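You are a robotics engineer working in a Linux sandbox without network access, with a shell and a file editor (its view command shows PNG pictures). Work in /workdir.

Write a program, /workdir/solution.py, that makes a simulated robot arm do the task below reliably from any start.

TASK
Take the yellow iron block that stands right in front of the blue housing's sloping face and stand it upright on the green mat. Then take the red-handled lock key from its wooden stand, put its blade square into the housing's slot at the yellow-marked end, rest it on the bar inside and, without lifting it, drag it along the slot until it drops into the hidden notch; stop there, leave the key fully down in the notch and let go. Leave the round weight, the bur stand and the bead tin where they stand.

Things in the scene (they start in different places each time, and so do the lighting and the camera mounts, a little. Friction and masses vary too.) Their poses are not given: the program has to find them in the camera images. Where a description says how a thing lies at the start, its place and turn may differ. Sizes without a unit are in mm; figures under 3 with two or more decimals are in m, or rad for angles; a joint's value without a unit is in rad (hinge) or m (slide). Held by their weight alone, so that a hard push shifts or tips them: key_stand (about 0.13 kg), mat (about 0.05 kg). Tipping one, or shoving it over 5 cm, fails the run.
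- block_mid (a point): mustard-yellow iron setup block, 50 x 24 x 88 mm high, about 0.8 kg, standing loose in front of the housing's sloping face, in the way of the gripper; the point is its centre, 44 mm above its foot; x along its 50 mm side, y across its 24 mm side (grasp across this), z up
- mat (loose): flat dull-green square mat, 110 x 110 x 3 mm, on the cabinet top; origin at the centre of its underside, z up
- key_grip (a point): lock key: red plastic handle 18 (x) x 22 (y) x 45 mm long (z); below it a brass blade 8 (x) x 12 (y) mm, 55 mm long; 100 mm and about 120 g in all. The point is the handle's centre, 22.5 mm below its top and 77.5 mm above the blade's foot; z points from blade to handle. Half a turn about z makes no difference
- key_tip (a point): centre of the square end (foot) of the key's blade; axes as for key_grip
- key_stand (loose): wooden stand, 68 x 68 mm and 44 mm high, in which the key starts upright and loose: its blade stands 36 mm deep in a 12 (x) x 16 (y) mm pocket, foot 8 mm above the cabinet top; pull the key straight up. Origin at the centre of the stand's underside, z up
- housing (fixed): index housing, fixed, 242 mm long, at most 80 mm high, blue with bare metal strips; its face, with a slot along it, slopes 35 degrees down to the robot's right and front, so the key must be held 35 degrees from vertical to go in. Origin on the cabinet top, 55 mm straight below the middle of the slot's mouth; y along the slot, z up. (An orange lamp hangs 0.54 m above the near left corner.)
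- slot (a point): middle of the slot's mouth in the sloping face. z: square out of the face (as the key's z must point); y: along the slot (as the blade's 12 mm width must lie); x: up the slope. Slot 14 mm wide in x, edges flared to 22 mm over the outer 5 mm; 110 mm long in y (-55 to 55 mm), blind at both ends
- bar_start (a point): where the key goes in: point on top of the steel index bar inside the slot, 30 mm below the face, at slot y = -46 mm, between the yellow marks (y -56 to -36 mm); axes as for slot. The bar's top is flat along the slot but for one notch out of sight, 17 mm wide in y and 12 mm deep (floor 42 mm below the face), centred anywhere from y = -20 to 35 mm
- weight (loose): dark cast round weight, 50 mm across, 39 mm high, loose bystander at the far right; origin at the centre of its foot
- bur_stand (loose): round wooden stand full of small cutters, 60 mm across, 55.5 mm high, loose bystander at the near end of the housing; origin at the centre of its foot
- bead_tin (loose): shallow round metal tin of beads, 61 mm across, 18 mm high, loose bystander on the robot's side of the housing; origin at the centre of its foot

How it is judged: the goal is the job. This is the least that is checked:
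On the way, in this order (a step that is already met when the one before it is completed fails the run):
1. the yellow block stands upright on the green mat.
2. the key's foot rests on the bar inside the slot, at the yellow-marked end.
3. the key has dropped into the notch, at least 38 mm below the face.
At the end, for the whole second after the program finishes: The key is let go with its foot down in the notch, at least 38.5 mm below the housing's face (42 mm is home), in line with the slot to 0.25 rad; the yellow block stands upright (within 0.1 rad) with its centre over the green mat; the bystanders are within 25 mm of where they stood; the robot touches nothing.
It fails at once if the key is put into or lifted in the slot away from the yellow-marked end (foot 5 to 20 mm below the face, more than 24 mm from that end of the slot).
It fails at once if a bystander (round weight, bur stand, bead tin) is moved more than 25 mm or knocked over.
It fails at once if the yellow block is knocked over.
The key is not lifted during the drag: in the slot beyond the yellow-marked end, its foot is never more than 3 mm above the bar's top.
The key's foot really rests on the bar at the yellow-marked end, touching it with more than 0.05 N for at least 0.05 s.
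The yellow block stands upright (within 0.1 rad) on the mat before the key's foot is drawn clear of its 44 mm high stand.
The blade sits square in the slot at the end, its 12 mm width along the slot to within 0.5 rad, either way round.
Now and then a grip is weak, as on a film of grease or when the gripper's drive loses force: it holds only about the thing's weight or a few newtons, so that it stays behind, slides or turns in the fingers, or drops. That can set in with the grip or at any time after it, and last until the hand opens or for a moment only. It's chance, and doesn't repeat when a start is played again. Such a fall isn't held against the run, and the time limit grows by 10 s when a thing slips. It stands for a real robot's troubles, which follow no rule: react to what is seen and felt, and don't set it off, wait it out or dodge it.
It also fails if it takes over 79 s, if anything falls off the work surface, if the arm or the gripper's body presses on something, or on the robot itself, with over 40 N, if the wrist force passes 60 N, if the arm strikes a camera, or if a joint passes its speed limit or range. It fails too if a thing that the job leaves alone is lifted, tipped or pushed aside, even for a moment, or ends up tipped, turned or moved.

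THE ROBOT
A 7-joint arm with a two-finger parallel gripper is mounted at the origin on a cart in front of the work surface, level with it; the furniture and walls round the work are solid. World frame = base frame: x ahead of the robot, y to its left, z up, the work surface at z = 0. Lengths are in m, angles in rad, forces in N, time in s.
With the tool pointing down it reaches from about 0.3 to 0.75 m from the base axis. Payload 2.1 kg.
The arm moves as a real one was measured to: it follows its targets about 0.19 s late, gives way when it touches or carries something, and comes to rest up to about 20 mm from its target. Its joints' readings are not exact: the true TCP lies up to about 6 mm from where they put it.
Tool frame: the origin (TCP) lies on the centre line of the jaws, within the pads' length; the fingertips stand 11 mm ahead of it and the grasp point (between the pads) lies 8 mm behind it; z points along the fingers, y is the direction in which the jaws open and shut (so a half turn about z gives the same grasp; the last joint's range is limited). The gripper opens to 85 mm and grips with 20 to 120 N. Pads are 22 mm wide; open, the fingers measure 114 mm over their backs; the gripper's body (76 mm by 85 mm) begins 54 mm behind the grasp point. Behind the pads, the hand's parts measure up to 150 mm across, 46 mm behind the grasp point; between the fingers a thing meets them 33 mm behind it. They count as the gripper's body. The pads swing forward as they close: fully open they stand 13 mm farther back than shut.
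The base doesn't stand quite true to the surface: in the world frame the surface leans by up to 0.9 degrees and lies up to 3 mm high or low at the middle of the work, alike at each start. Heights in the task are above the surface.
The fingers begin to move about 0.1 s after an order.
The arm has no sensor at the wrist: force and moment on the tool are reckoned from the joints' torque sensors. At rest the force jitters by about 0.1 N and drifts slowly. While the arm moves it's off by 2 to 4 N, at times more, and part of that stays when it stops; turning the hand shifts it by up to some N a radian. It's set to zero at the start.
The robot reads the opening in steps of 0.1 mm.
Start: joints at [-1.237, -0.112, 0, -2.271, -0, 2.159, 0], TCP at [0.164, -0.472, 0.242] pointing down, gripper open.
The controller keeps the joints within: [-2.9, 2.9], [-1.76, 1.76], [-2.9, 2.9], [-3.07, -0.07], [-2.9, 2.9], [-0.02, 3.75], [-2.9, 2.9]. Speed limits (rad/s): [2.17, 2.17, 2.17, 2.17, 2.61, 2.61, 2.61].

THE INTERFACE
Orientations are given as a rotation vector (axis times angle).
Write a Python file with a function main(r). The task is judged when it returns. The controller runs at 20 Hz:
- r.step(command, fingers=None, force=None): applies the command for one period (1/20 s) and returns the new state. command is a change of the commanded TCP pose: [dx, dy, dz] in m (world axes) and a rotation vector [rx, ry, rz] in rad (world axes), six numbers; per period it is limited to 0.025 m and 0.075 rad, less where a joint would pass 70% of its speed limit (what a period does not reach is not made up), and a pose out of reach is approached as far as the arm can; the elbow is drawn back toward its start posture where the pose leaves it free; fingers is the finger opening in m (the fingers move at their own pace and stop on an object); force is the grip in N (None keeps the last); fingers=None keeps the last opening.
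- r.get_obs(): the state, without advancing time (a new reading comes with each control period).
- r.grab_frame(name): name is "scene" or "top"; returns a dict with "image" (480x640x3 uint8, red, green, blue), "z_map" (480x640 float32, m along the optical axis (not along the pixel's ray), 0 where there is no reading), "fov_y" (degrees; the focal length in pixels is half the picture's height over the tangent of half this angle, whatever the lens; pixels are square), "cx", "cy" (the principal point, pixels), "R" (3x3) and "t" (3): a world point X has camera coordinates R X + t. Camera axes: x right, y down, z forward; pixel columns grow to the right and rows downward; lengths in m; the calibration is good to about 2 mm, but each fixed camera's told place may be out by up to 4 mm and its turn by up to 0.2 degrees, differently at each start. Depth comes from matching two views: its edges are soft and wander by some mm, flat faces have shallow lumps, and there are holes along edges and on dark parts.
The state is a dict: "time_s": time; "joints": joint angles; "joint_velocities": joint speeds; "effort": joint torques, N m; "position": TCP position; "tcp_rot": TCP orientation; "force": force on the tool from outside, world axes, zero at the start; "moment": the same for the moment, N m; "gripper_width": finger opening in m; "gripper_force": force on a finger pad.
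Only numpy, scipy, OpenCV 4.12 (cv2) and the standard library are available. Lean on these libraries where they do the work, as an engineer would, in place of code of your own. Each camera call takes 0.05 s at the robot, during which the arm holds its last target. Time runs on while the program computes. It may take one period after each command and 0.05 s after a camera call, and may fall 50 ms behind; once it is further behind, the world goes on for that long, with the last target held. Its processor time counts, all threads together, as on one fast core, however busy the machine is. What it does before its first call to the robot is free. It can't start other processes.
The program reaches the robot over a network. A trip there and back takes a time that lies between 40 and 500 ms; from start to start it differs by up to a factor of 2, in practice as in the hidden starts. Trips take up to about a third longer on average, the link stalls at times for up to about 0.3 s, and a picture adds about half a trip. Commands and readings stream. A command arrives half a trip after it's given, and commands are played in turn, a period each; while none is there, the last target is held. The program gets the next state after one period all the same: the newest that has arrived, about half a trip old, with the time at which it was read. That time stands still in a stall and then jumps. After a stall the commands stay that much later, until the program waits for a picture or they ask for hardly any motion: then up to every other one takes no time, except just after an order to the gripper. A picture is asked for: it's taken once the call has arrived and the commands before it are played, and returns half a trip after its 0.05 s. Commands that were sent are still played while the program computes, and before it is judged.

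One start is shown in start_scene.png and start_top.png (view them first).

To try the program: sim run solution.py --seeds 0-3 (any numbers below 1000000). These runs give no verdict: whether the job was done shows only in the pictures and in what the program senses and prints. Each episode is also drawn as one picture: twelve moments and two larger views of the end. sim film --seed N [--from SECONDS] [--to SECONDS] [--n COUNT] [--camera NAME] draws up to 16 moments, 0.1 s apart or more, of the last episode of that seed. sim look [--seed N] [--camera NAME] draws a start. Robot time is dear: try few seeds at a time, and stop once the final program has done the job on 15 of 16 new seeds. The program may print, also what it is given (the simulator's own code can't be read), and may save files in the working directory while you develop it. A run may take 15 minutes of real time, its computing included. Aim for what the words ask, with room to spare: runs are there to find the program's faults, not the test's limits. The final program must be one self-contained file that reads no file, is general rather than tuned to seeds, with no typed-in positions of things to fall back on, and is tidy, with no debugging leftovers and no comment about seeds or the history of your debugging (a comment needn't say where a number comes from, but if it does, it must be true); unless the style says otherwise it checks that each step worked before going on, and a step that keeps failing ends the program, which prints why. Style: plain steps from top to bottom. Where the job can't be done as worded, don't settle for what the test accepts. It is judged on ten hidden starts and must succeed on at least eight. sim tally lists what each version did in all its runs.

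View /workdir/start_scene.png

View /workdir/start_top.png

```bash
cd /workdir; ls -la; sim --help; sim run --help; sim film --help; sim look --help; python -V; nproc; python -c "import matplotlib"
```

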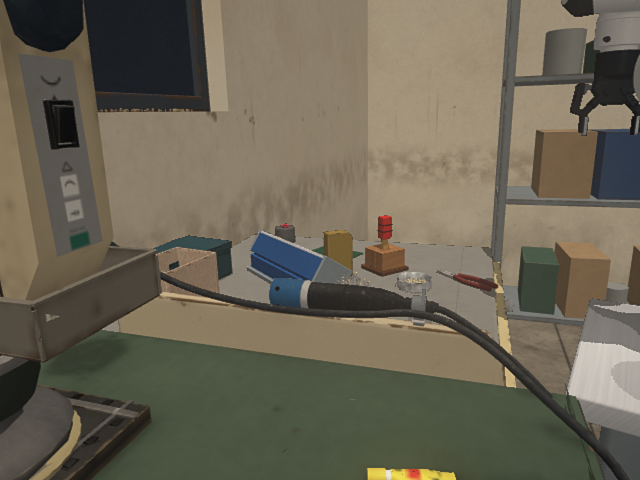

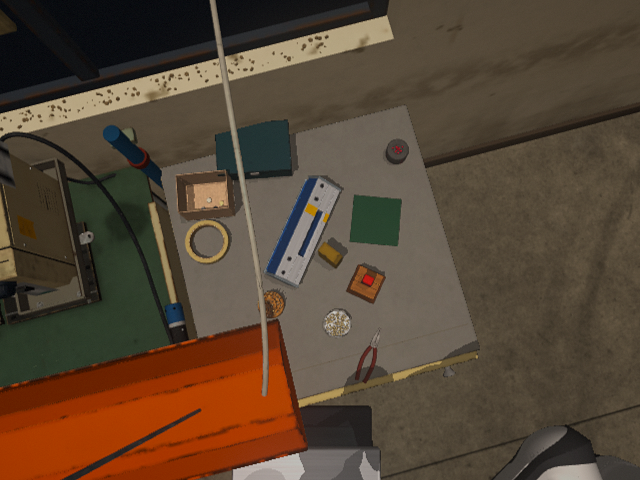

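```text
total 772
drwxr-xr-x  3 agent agent   4096 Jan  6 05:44 .
drwxr-xr-x 23 root  root    4096 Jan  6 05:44 ..
drwxr-xr-x  2 agent agent   4096 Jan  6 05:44 pics
-rw-r--r--  1 agent agent 349720 Jan  1  1970 start_scene.png
-rw-r--r--  1 agent agent 424285 Jan  1  1970 start_top.png
usage: sim [-h] {run,look,film,tally} ...

positional arguments:
  {run,look,film,tally}

options:
  -h, --help            show this help message and exit
usage: sim run [-h] [--seeds SEEDS] [--film] program

positional arguments:
  program

options:
  -h, --help     show this help message and exit
  --seeds SEEDS
  --film
usage: sim film [-h] [--seed SEED] [--from START] [--to STOP] [--n N]
                [--camera CAMERA]

options:
  -h, --help       show this help message and exit
  --seed SEED
  --from START
  --to STOP
  --n N
  --camera CAMERA
usage: sim look [-h] [--seed SEED] [--camera CAMERA]

options:
  -h, --help       show this help message and exit
  --seed SEED
  --camera CAMERA
Python 3.13.15
4
Traceback (most recent call last):
  File "<string>", line 1, in <module>
    import matplotlib
ModuleNotFoundError: No module named 'matplotlib'
```

```bash
cd /workdir; mkdir -p data; cat > cap.py <<'E'
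import numpy as np, pickle, time, os
def main(r):
    o=r.get_obs(); print(o)
    fr=[]
    for n in ["top","scene","top","top","scene"]:
        f=r.grab_frame(n); fr.append((n,f)); print(n, r.get_obs()['time_s'])
    for n,f in fr[:2]: print(n,{k:v for k,v in f.items() if k not in('image','z_map')}, -f['R'].T@f['t'])
    k=len(os.listdir('data'))
    pickle.dump(fr,open(f'data/cap{k}.pkl','wb'))
E
sim run cap.py --seeds 0-3; ls data pics
```

```text
seed 0: ran (2.07 s)
  peaks (forces smoothed over 0.04 s; joint_speed as a share of its limit): {'wrist_N': 0.05, 'joint_speed': 0.0}
  printed:
    {'time_s': 0.0, 'joints': array([-1.23701203e+00, -1.08506327e-01,  2.28270327e-05, -2.27004510e+00,
           -2.21878800e-08,  2.15918864e+00,  2.25434301e-05]), 'joint_velocities': array([-8.96122458e-04,  2.09011725e-04, -1.01315997e-03,  5.40847473e-04,
            2.03814615e-04,  1.38958493e-03, -5.16310454e-05]), 'effort': array([  0.20189038, -26.78907953,   0.13248266,  22.57873527,
             0.58036022,   2.50450165,  -0.06275246]), 'position': array([ 0.163832  , -0.47243301,  0.24110878]), 'tcp_rot': array([-2.55848925,  1.8207639 ,  0.00300871]), 'force': array([0., 0., 0.]), 'moment': array([-0.00332979, -0.00215383, -0.00500854]), 'gripper_force': 0.0, 'gripper_width': 0.085342}
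    top 0.125
    scene 0.275
    top 0.425
    top 0.575
    scene 0.7333
    top {'fov_y': 42.30526713269601, 'cx': 330.32583429718755, 'cy': 236.89190807529323, 'R': array([[ 0.00405468, -0.9999706 ,  0.00650771],
           [-0.98645048, -0.00506703, -0.16398103],
           [ 0.16400918, -0.00575464, -0.98644203]]), 't': array([-0.04457069,  0.61259726,  1.29076396])} [ 0.39278043 -0.03403744  1.3740082 ]
    scene {'fov_y': 53.816259683078286, 'cx': 318.40364080072925, 'cy': 238.5185209224116, 'R': array([[-0.85631533, -0.51616279, -0.01732163],
           [-0.11175877,  0.21794439, -0.96954124],
           [ 0.50421626, -0.82829718, -0.24431484]]), 't': array([0.45850172, 0.15197483, 0.55385858])} [0.13034207 0.66229897 0.29060374]
seed 1: ran (2.02 s)
  peaks (forces smoothed over 0.04 s; joint_speed as a share of its limit): {'wrist_N': 0.05, 'joint_speed': 0.0}
  printed:
    {'time_s': 0.0, 'joints': array([-1.23699757e+00, -1.08493075e-01,  2.66152889e-06, -2.27005949e+00,
            4.06253356e-06,  2.15922689e+00, -6.03746012e-06]), 'joint_velocities': array([-0.00077742,  0.00051046,  0.00053549,  0.00124306,  0.00030571,
            0.00077345,  0.00018092]), 'effort': array([  0.20255429, -26.78413943,   0.13485755,  22.58461591,
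             0.5847608 ,   2.506399  ,  -0.06282981]), 'position': array([ 0.16383125, -0.47243657,  0.24109898]), 'tcp_rot': array([-2.55850941,  1.82073831,  0.00299003]), 'force': array([0., 0., 0.]), 'moment': array([ 0.00494248, -0.01130816,  0.00334563]), 'gripper_force': 0.0, 'gripper_width': 0.085342}
    top 0.1167
    scene 0.25
    top 0.3917
    top 0.5417
    scene 0.6917
    top {'fov_y': 42.30526713269601, 'cx': 330.32583429718755, 'cy': 236.89190807529323, 'R': array([[-0.0191417 , -0.99977224,  0.00943723],
           [-0.99003001,  0.01763603, -0.13974819],
           [ 0.13954992, -0.01201816, -0.9901421 ]]), 't': array([-0.05086315,  0.58348981,  1.30195742])} [ 0.39501076 -0.04549487  1.3711445 ]
    scene {'fov_y': 53.816259683078286, 'cx': 318.40364080072925, 'cy': 238.5185209224116, 'R': array([[-0.8358816 , -0.54889678,  0.00377873],
           [-0.14266696,  0.21060108, -0.96710564],
           [ 0.53004537, -0.80892491, -0.254347  ]]), 't': array([0.49396972, 0.16285704, 0.54798365])} [0.14567832 0.68011814 0.29501137]
seed 2: ran (1.92 s)
  peaks (forces smoothed over 0.04 s; joint_speed as a share of its limit): {'wrist_N': 0.05, 'joint_speed': 0.0}
  printed:
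    {'time_s': 0.0, 'joints': array([-1.23697811e+00, -1.08492580e-01,  1.19615000e-05, -2.27004645e+00,
           -1.16694036e-05,  2.15923849e+00,  3.59914458e-06]), 'joint_velocities': array([ 4.21587547e-04,  8.34325334e-04,  1.45529824e-04, -5.09160065e-05,
            2.05502548e-04,  3.59276824e-04, -6.99930185e-05]), 'effort': array([  0.20180126, -26.78867388,   0.12747418,  22.57868139,
             0.58171361,   2.50483693,  -0.06809596]), 'position': array([ 0.1638449 , -0.47244083,  0.24110565]), 'tcp_rot': array([-2.55855554,  1.82071752,  0.00297202]), 'force': array([0., 0., 0.]), 'moment': array([ 0.00124475,  0.00649392, -0.00353683]), 'gripper_force': 0.0, 'gripper_width': 0.085342}
    top 0.1
    scene 0.225
    top 0.35
    top 0.4667
    scene 0.5917
    top {'fov_y': 42.30526713269601, 'cx': 330.32583429718755, 'cy': 236.89190807529323, 'R': array([[-0.0287985 , -0.99958124, -0.00282729],
           [-0.98691744,  0.02888229, -0.15861835],
           [ 0.15863359, -0.00177767, -0.98733592]]), 't': array([-0.03704381,  0.59797689,  1.31987949])} [ 0.37970979 -0.05195292  1.39790981]
    scene {'fov_y': 53.816259683078286, 'cx': 318.40364080072925, 'cy': 238.5185209224116, 'R': array([[-0.84341456, -0.53714586,  0.01123377],
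           [-0.1481622 ,  0.21244085, -0.96587621],
           [ 0.5164299 , -0.81629848, -0.25876042]]), 't': array([0.45796293, 0.16935861, 0.55177978])} [0.12638957 0.6604312  0.30121357]
seed 3: ran (2.02 s)
  peaks (forces smoothed over 0.04 s; joint_speed as a share of its limit): {'wrist_N': 0.05, 'joint_speed': 0.0}
  printed:
    {'time_s': 0.0, 'joints': array([-1.23699213e+00, -1.08495182e-01, -2.48088207e-06, -2.27004809e+00,
            2.35239171e-05,  2.15921927e+00,  8.15873723e-06]), 'joint_velocities': array([-2.11486082e-06,  9.94526335e-04, -5.01100442e-04,  1.38076076e-04,
           -1.87755824e-04, -3.36574845e-04, -1.75846492e-04]), 'effort': array([  0.20681675, -26.78656429,   0.13005335,  22.57416983,
             0.58158518,   2.50770429,  -0.06179879]), 'position': array([ 0.16383562, -0.4724381 ,  0.24110453]), 'tcp_rot': array([-2.55847864,  1.82076399,  0.00296727]), 'force': array([0., 0., 0.]), 'moment': array([-0.00328943, -0.00457291, -0.00699277]), 'gripper_force': 0.0, 'gripper_width': 0.085342}
    top 0.1167
    scene 0.2583
    top 0.4083
    top 0.55
    scene 0.6917
    top {'fov_y': 42.30526713269601, 'cx': 330.32583429718755, 'cy': 236.89190807529323, 'R': array([[-1.24701075e-02, -9.99921010e-01, -1.57143313e-03],
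           [-9.89093755e-01,  1.25657063e-02, -1.46750291e-01],
           [ 1.46758445e-01, -2.75697215e-04, -9.89172322e-01]]), 't': array([-0.04540189,  0.5959559 ,  1.32005421])} [ 0.39516099 -0.05252298  1.39314644]
    scene {'fov_y': 53.816259683078286, 'cx': 318.40364080072925, 'cy': 238.5185209224116, 'R': array([[-0.83802686, -0.54479883,  0.03008682],
           [-0.15947961,  0.19183714, -0.96838255],
           [ 0.52180191, -0.81632882, -0.24764898]]), 't': array([0.47014423, 0.18830473, 0.55328467])} [0.13531926 0.67167241 0.30522625]
4 run
data:
cap0.pkl
cap1.pkl
cap2.pkl
cap3.pkl

pics:
```

```bash
cd /workdir; cat > viz.py <<'E'
import numpy as np, pickle, cv2
def cloud(f):
    z=f['z_map']; F=240/np.tan(np.radians(f['fov_y'])/2)
    v,u=np.mgrid[:480,:640]
    P=np.stack([(u-f['cx'])/F*z,(v-f['cy'])/F*z,z],-1)
    return (P-f['t'])@f['R']
if __name__=='__main__':
  rows=[]
  for k in range(4):
    fr=pickle.load(open(f'data/cap{k}.pkl','rb'))
    f=fr[0][1]; W=cloud(f)
    im=f['image'][130:370,220:460,::-1]
    h=np.clip((W[130:370,220:460,2]+.01)/.12*255,0,255).astype(np.uint8)
    hc=cv2.applyColorMap(h,cv2.COLORMAP_TURBO); hc[f['z_map'][130:370,220:460]==0]=0
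    a=np.hstack([cv2.resize(x,None,fx=4,fy=4,interpolation=cv2.INTER_NEAREST) for x in(im,hc)])
    cv2.imwrite(f'pics/t{k}.png',a)
    f=fr[1][1]; W=cloud(f)
    im=f['image'][170:330,220:460,::-1]
    h=np.clip((W[170:330,220:460,2]+.01)/.12*255,0,255).astype(np.uint8)
    hc=cv2.applyColorMap(h,cv2.COLORMAP_TURBO); hc[f['z_map'][170:330,220:460]==0]=0
    rows.append(np.hstack([cv2.resize(x,None,fx=3,fy=3,interpolation=cv2.INTER_NEAREST) for x in(im,hc)]))
    print(np.abs(fr[0][1]['z_map']-fr[2][1]['z_map'])[200:300,300:400].mean(), np.abs(fr[0][1]['image'].astype(float)-fr[2][1]['image'])[200:300,300:400].mean())
  cv2.imwrite('pics/s.png',np.vstack(rows))
E
python viz.py
```

View /workdir/pics/t0.png

View /workdir/pics/t1.png

View /workdir/pics/t2.png

View /workdir/pics/s.png

```text
0.041310664 1.1465333333333334
0.035571713 1.1357333333333333
0.03092608 1.1309666666666667
0.023923742 1.1303333333333334
```

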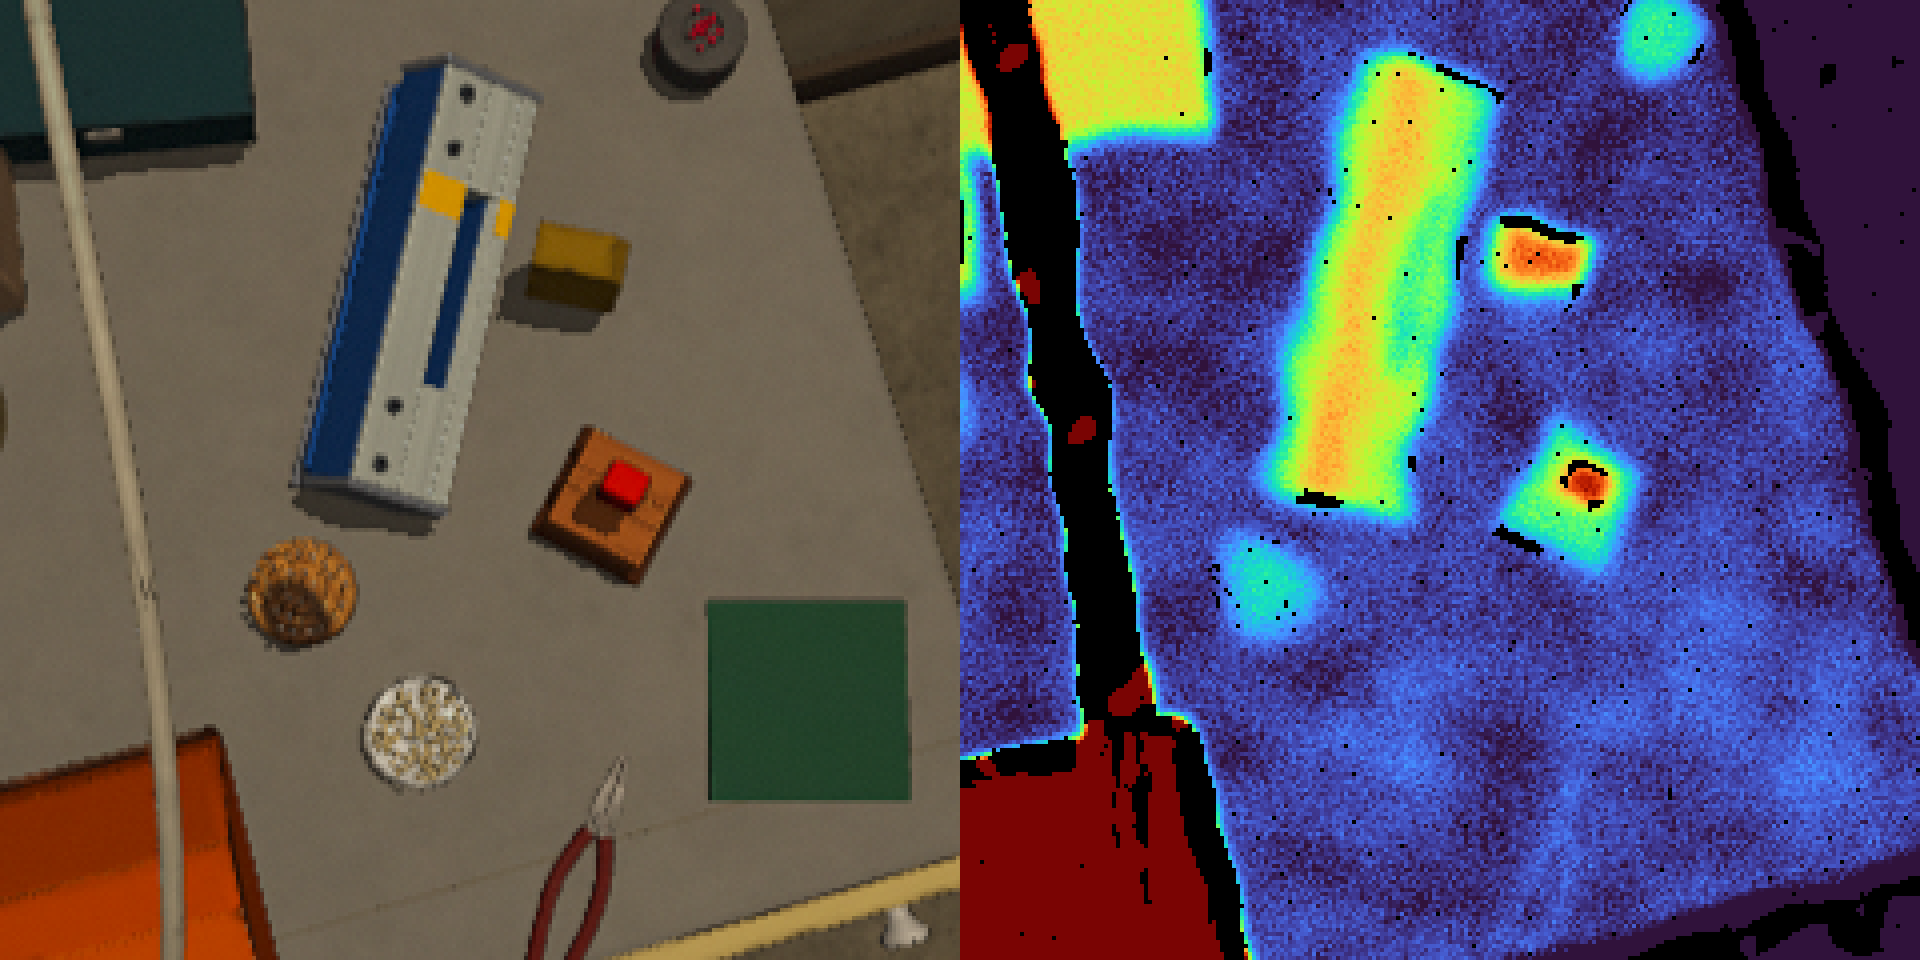

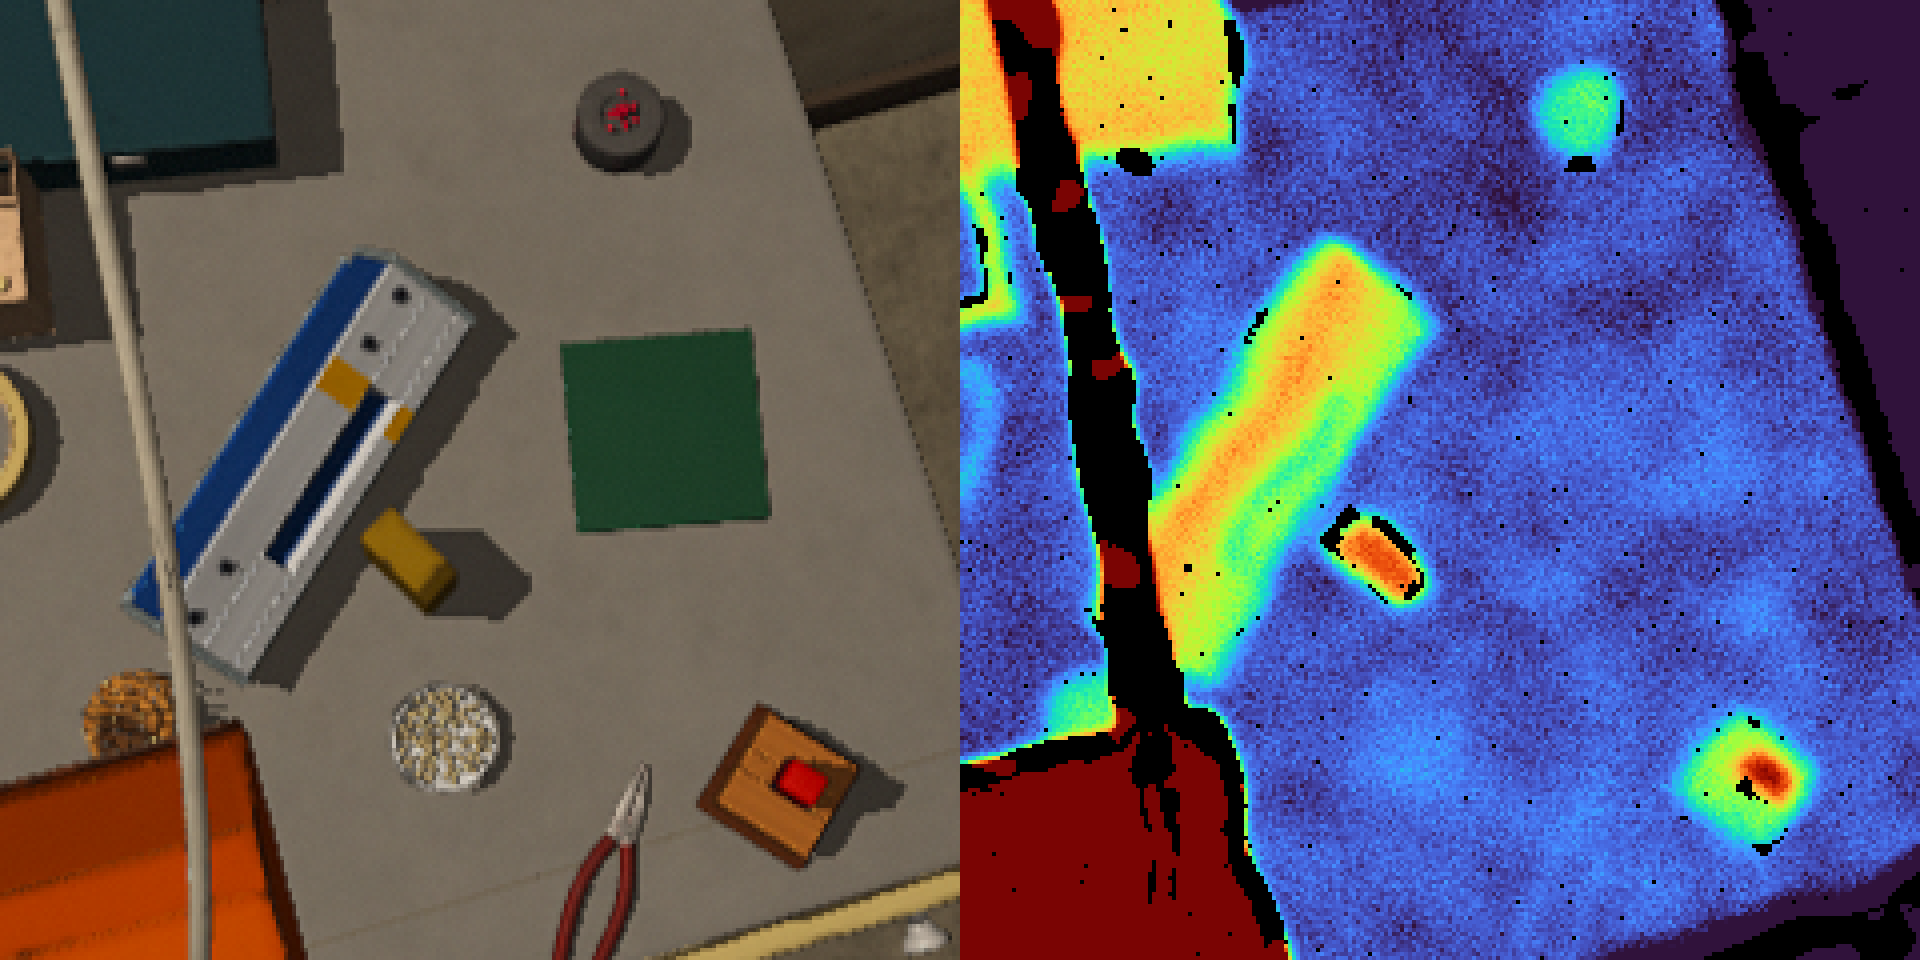

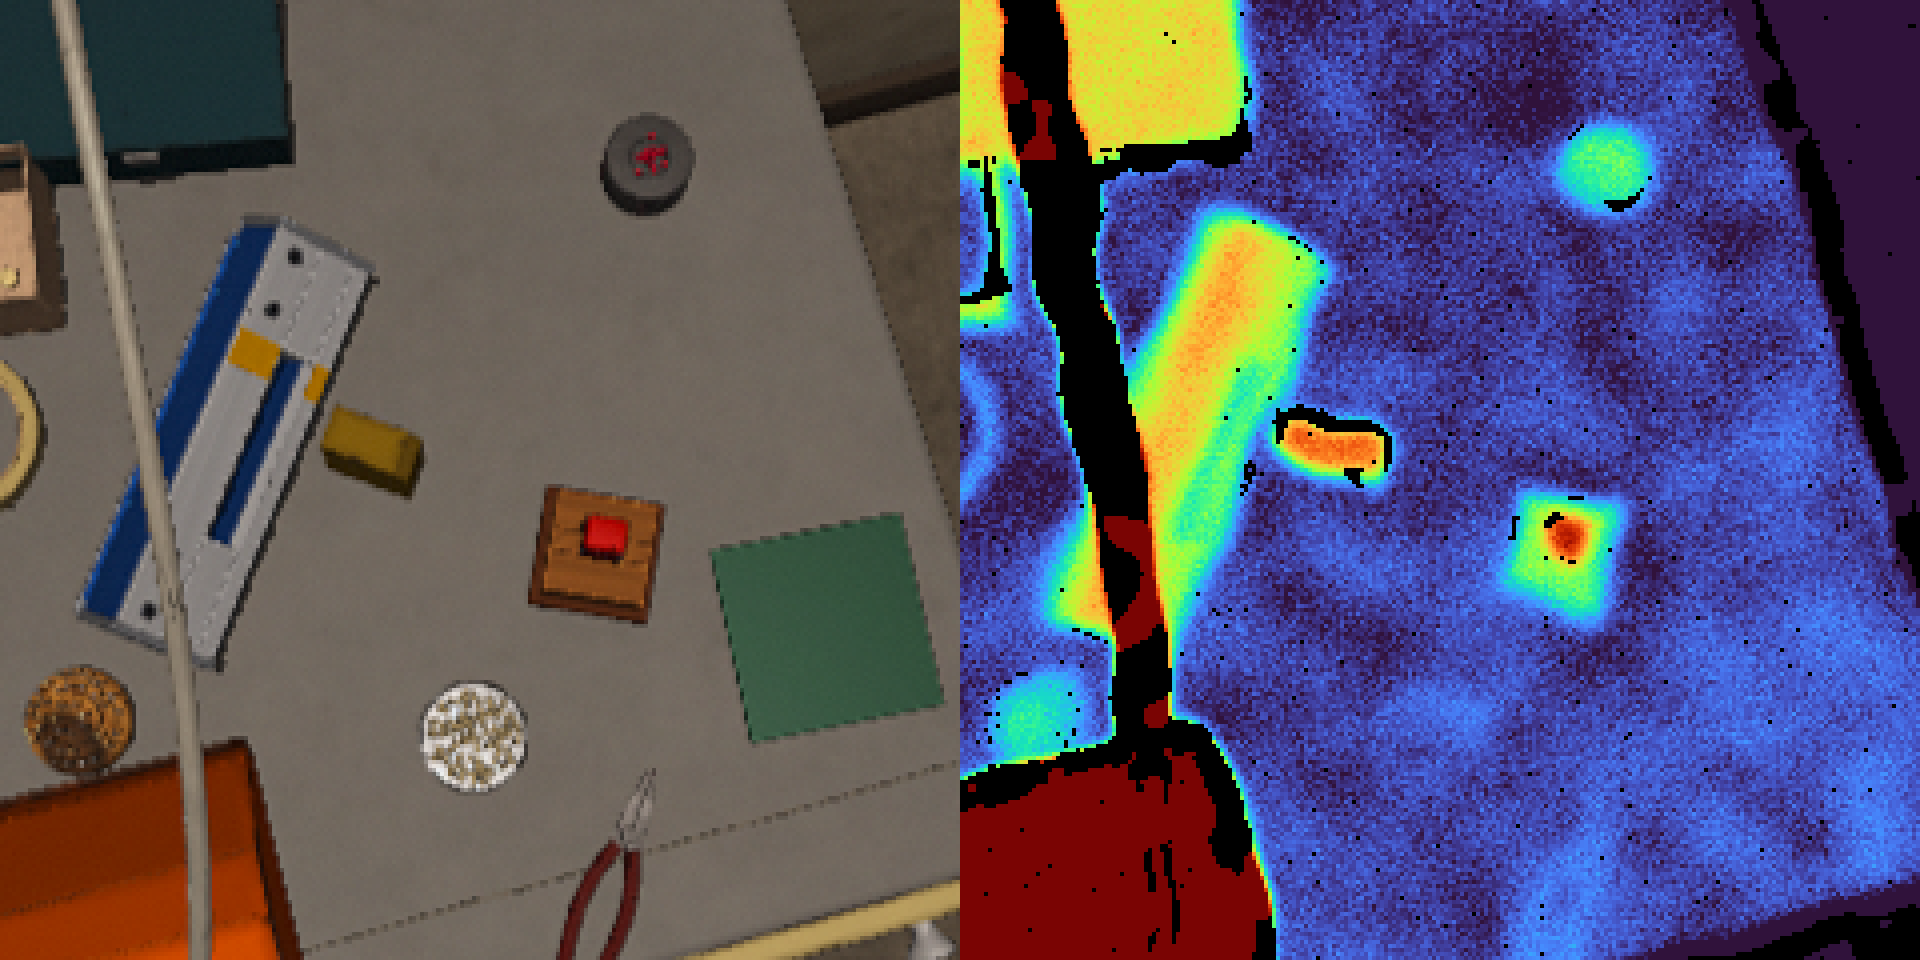

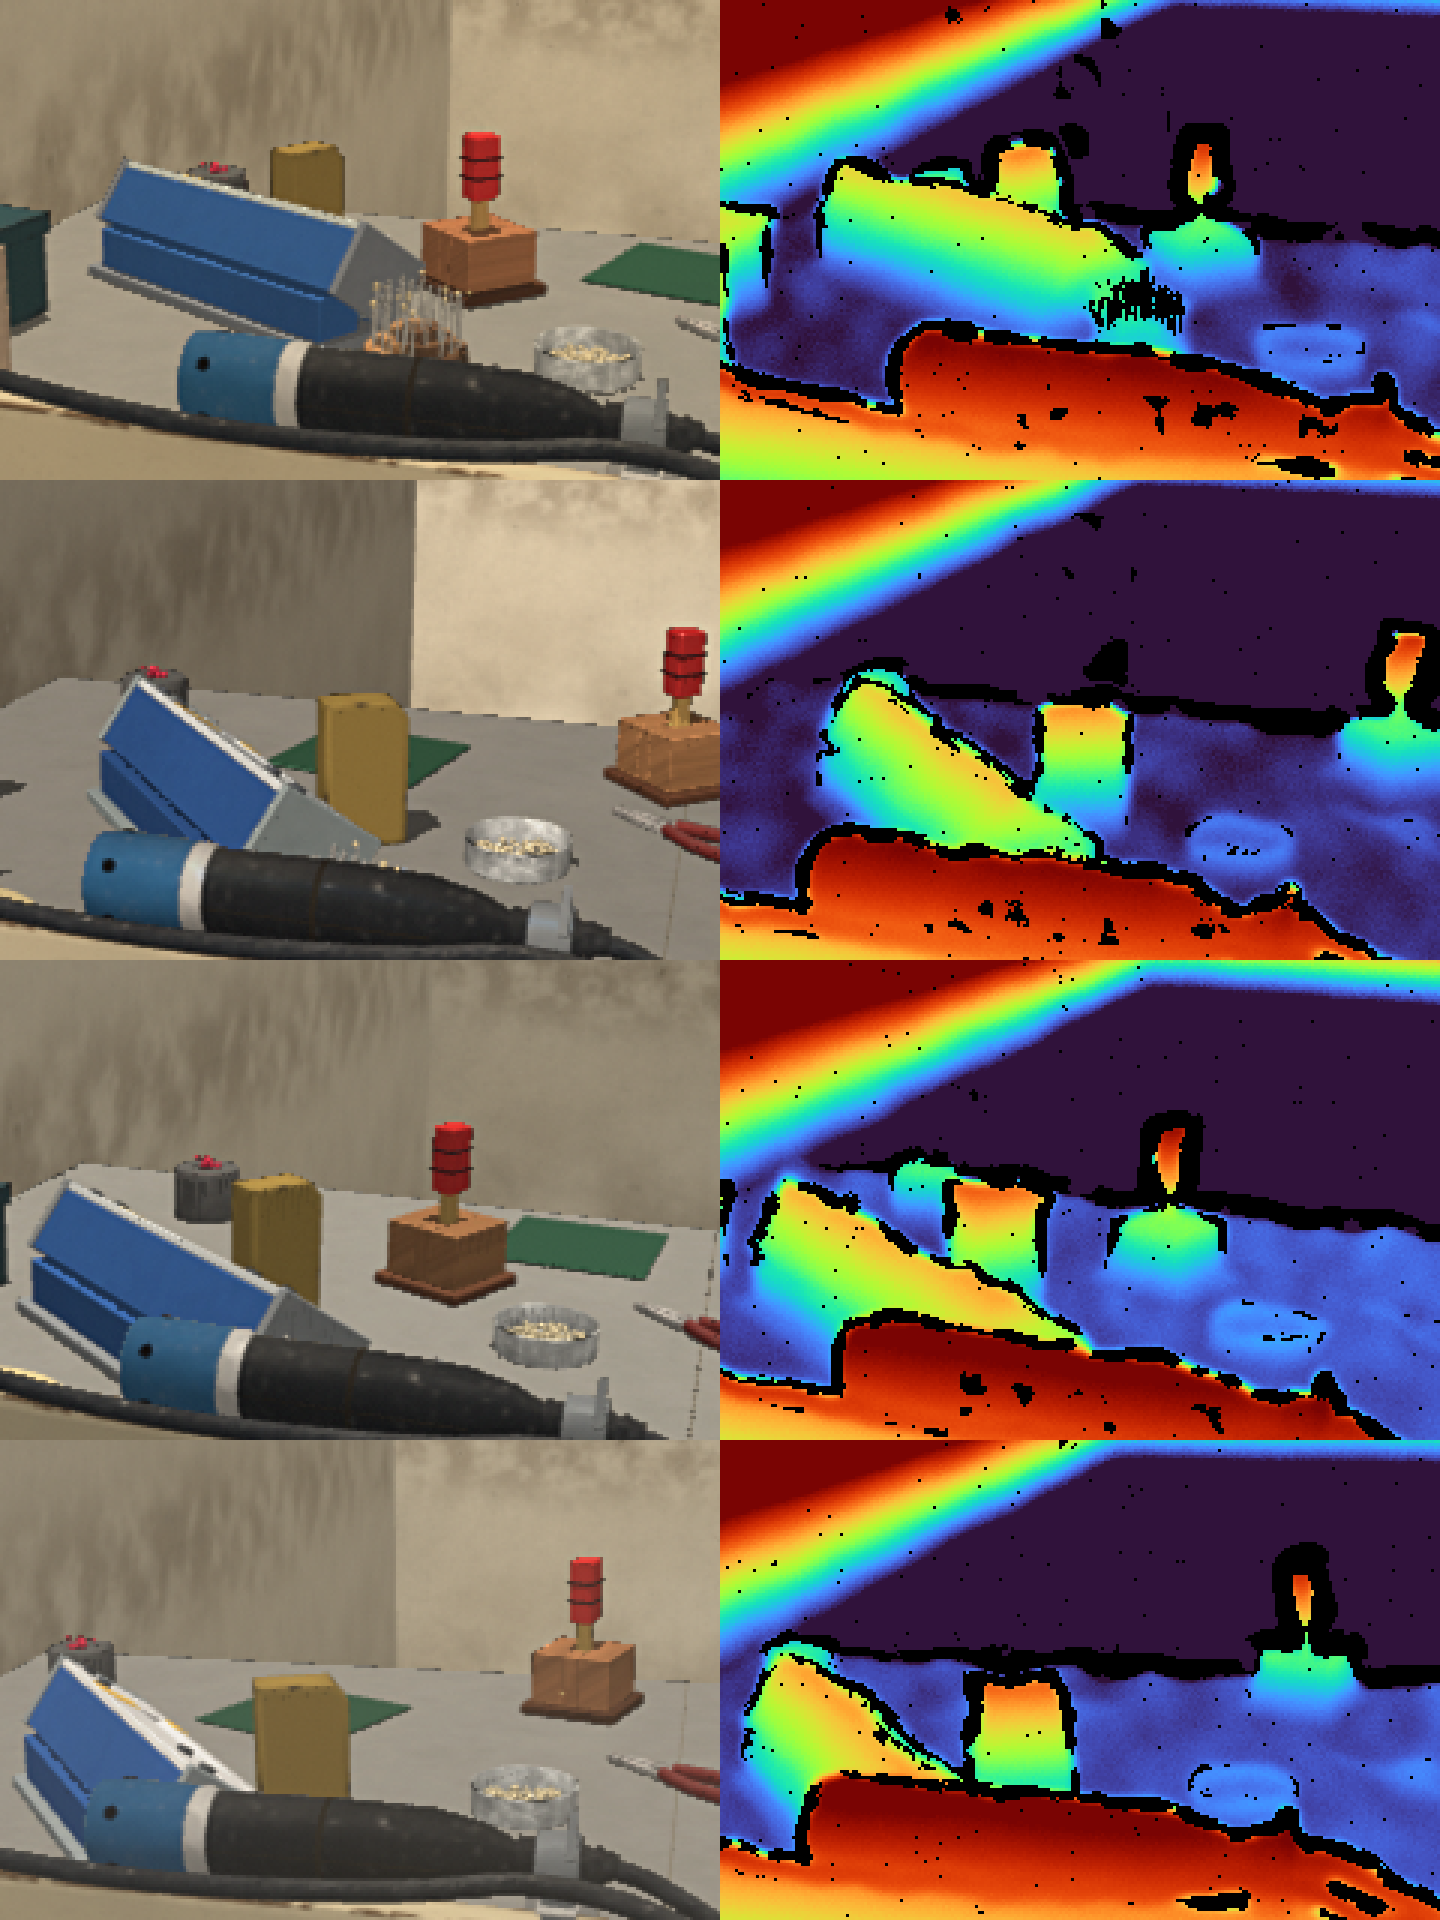

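```bash
cd /workdir; sed -i 's/; print(o)//; /for n,f in fr\[:2\]/d; s/; print(n, r.get_obs().*//' cap.py; sim run cap.py --seeds 4-19 | grep -c ran; cat > a.py <<'E'
from viz import *
ims=[]
for k in range(20):
    fr=pickle.load(open(f'data/cap{k}.pkl','rb'))
    f=fr[0][1]; W=cloud(f)
    ims.append(cv2.resize(f['image'][110:390,210:470,::-1],None,fx=1.5,fy=1.5))
    if k<3:
        hsv=cv2.cvtColor(f['image'],cv2.COLOR_RGB2HSV)
        for (u,v) in [(270,335),(285,390),(295,440),(200,350),(200,400),(200,455),(240,200),(225,100),(262,350)]:
            print(k,(u,v),W[v,u].round(3))
cv2.imwrite('pics/all.png',np.vstack([np.hstack(ims[i:i+5]) for i in range(0,20,5)]))
fr=pickle.load(open(f'data/cap0.pkl','rb'));W=cloud(fr[0][1]);P=W[fr[0][1]['z_map']>0]
H=np.full((240,240),-.1);ij=((np.array([1.0,.6])-P[:,:2])/.005).astype(int);ok=(ij>=0).all(1)&(ij<240).all(1)
np.maximum.at(H,(ij[ok,0],ij[ok,1]),P[ok,2])
im=cv2.resize(cv2.applyColorMap(np.clip((H+.1)/.9*255,0,255).astype(np.uint8),cv2.COLORMAP_TURBO),None,fx=4,fy=4,interpolation=0)
for i in range(0,960,80): im[i,:]=128; im[:,i]=128; cv2.putText(im,f'{1-i/800:.1f}',(0,i),0,.5,(255,255,255)); cv2.putText(im,f'{.6-i/800:.1f}',(i,12),0,.5,(255,255,255))
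cv2.imwrite('pics/h.png',im)
E
python a.py
```

View /workdir/pics/all.png

View /workdir/pics/h.png

```text
16
0 (270, 335) [0.383 0.021 0.6  ]
0 (285, 390) [0.32  0.002 0.626]
0 (295, 440) [ 0.253 -0.006  0.57 ]
0 (200, 350) [0.367 0.109 0.591]
0 (200, 400) [0.31  0.102 0.625]
0 (200, 455) [0.244 0.105 0.604]
0 (240, 200) [ 0.395 -0.045  1.371]
0 (225, 100) [0.643 0.06  0.711]
0 (262, 350) [0.368 0.025 0.664]
1 (270, 335) [0.384 0.02  0.668]
1 (285, 390) [0.317 0.007 0.626]
1 (295, 440) [ 0.249 -0.     0.567]
1 (200, 350) [0.368 0.117 0.597]
1 (200, 400) [0.31  0.107 0.64 ]
1 (200, 455) [0.24  0.116 0.597]
1 (240, 200) [0.696 0.151 0.003]
1 (225, 100) [ 0.38  -0.052  1.398]
1 (262, 350) [0.366 0.035 0.624]
2 (270, 335) [0.389 0.02  0.656]
2 (285, 390) [0.323 0.004 0.628]
2 (295, 440) [ 0.257 -0.005  0.582]
2 (200, 350) [0.371 0.116 0.588]
2 (200, 400) [0.313 0.106 0.627]
2 (200, 455) [0.245 0.109 0.607]
2 (240, 200) [ 0.395 -0.053  1.393]
2 (225, 100) [ 0.395 -0.053  1.393]
2 (262, 350) [0.37  0.034 0.614]
```

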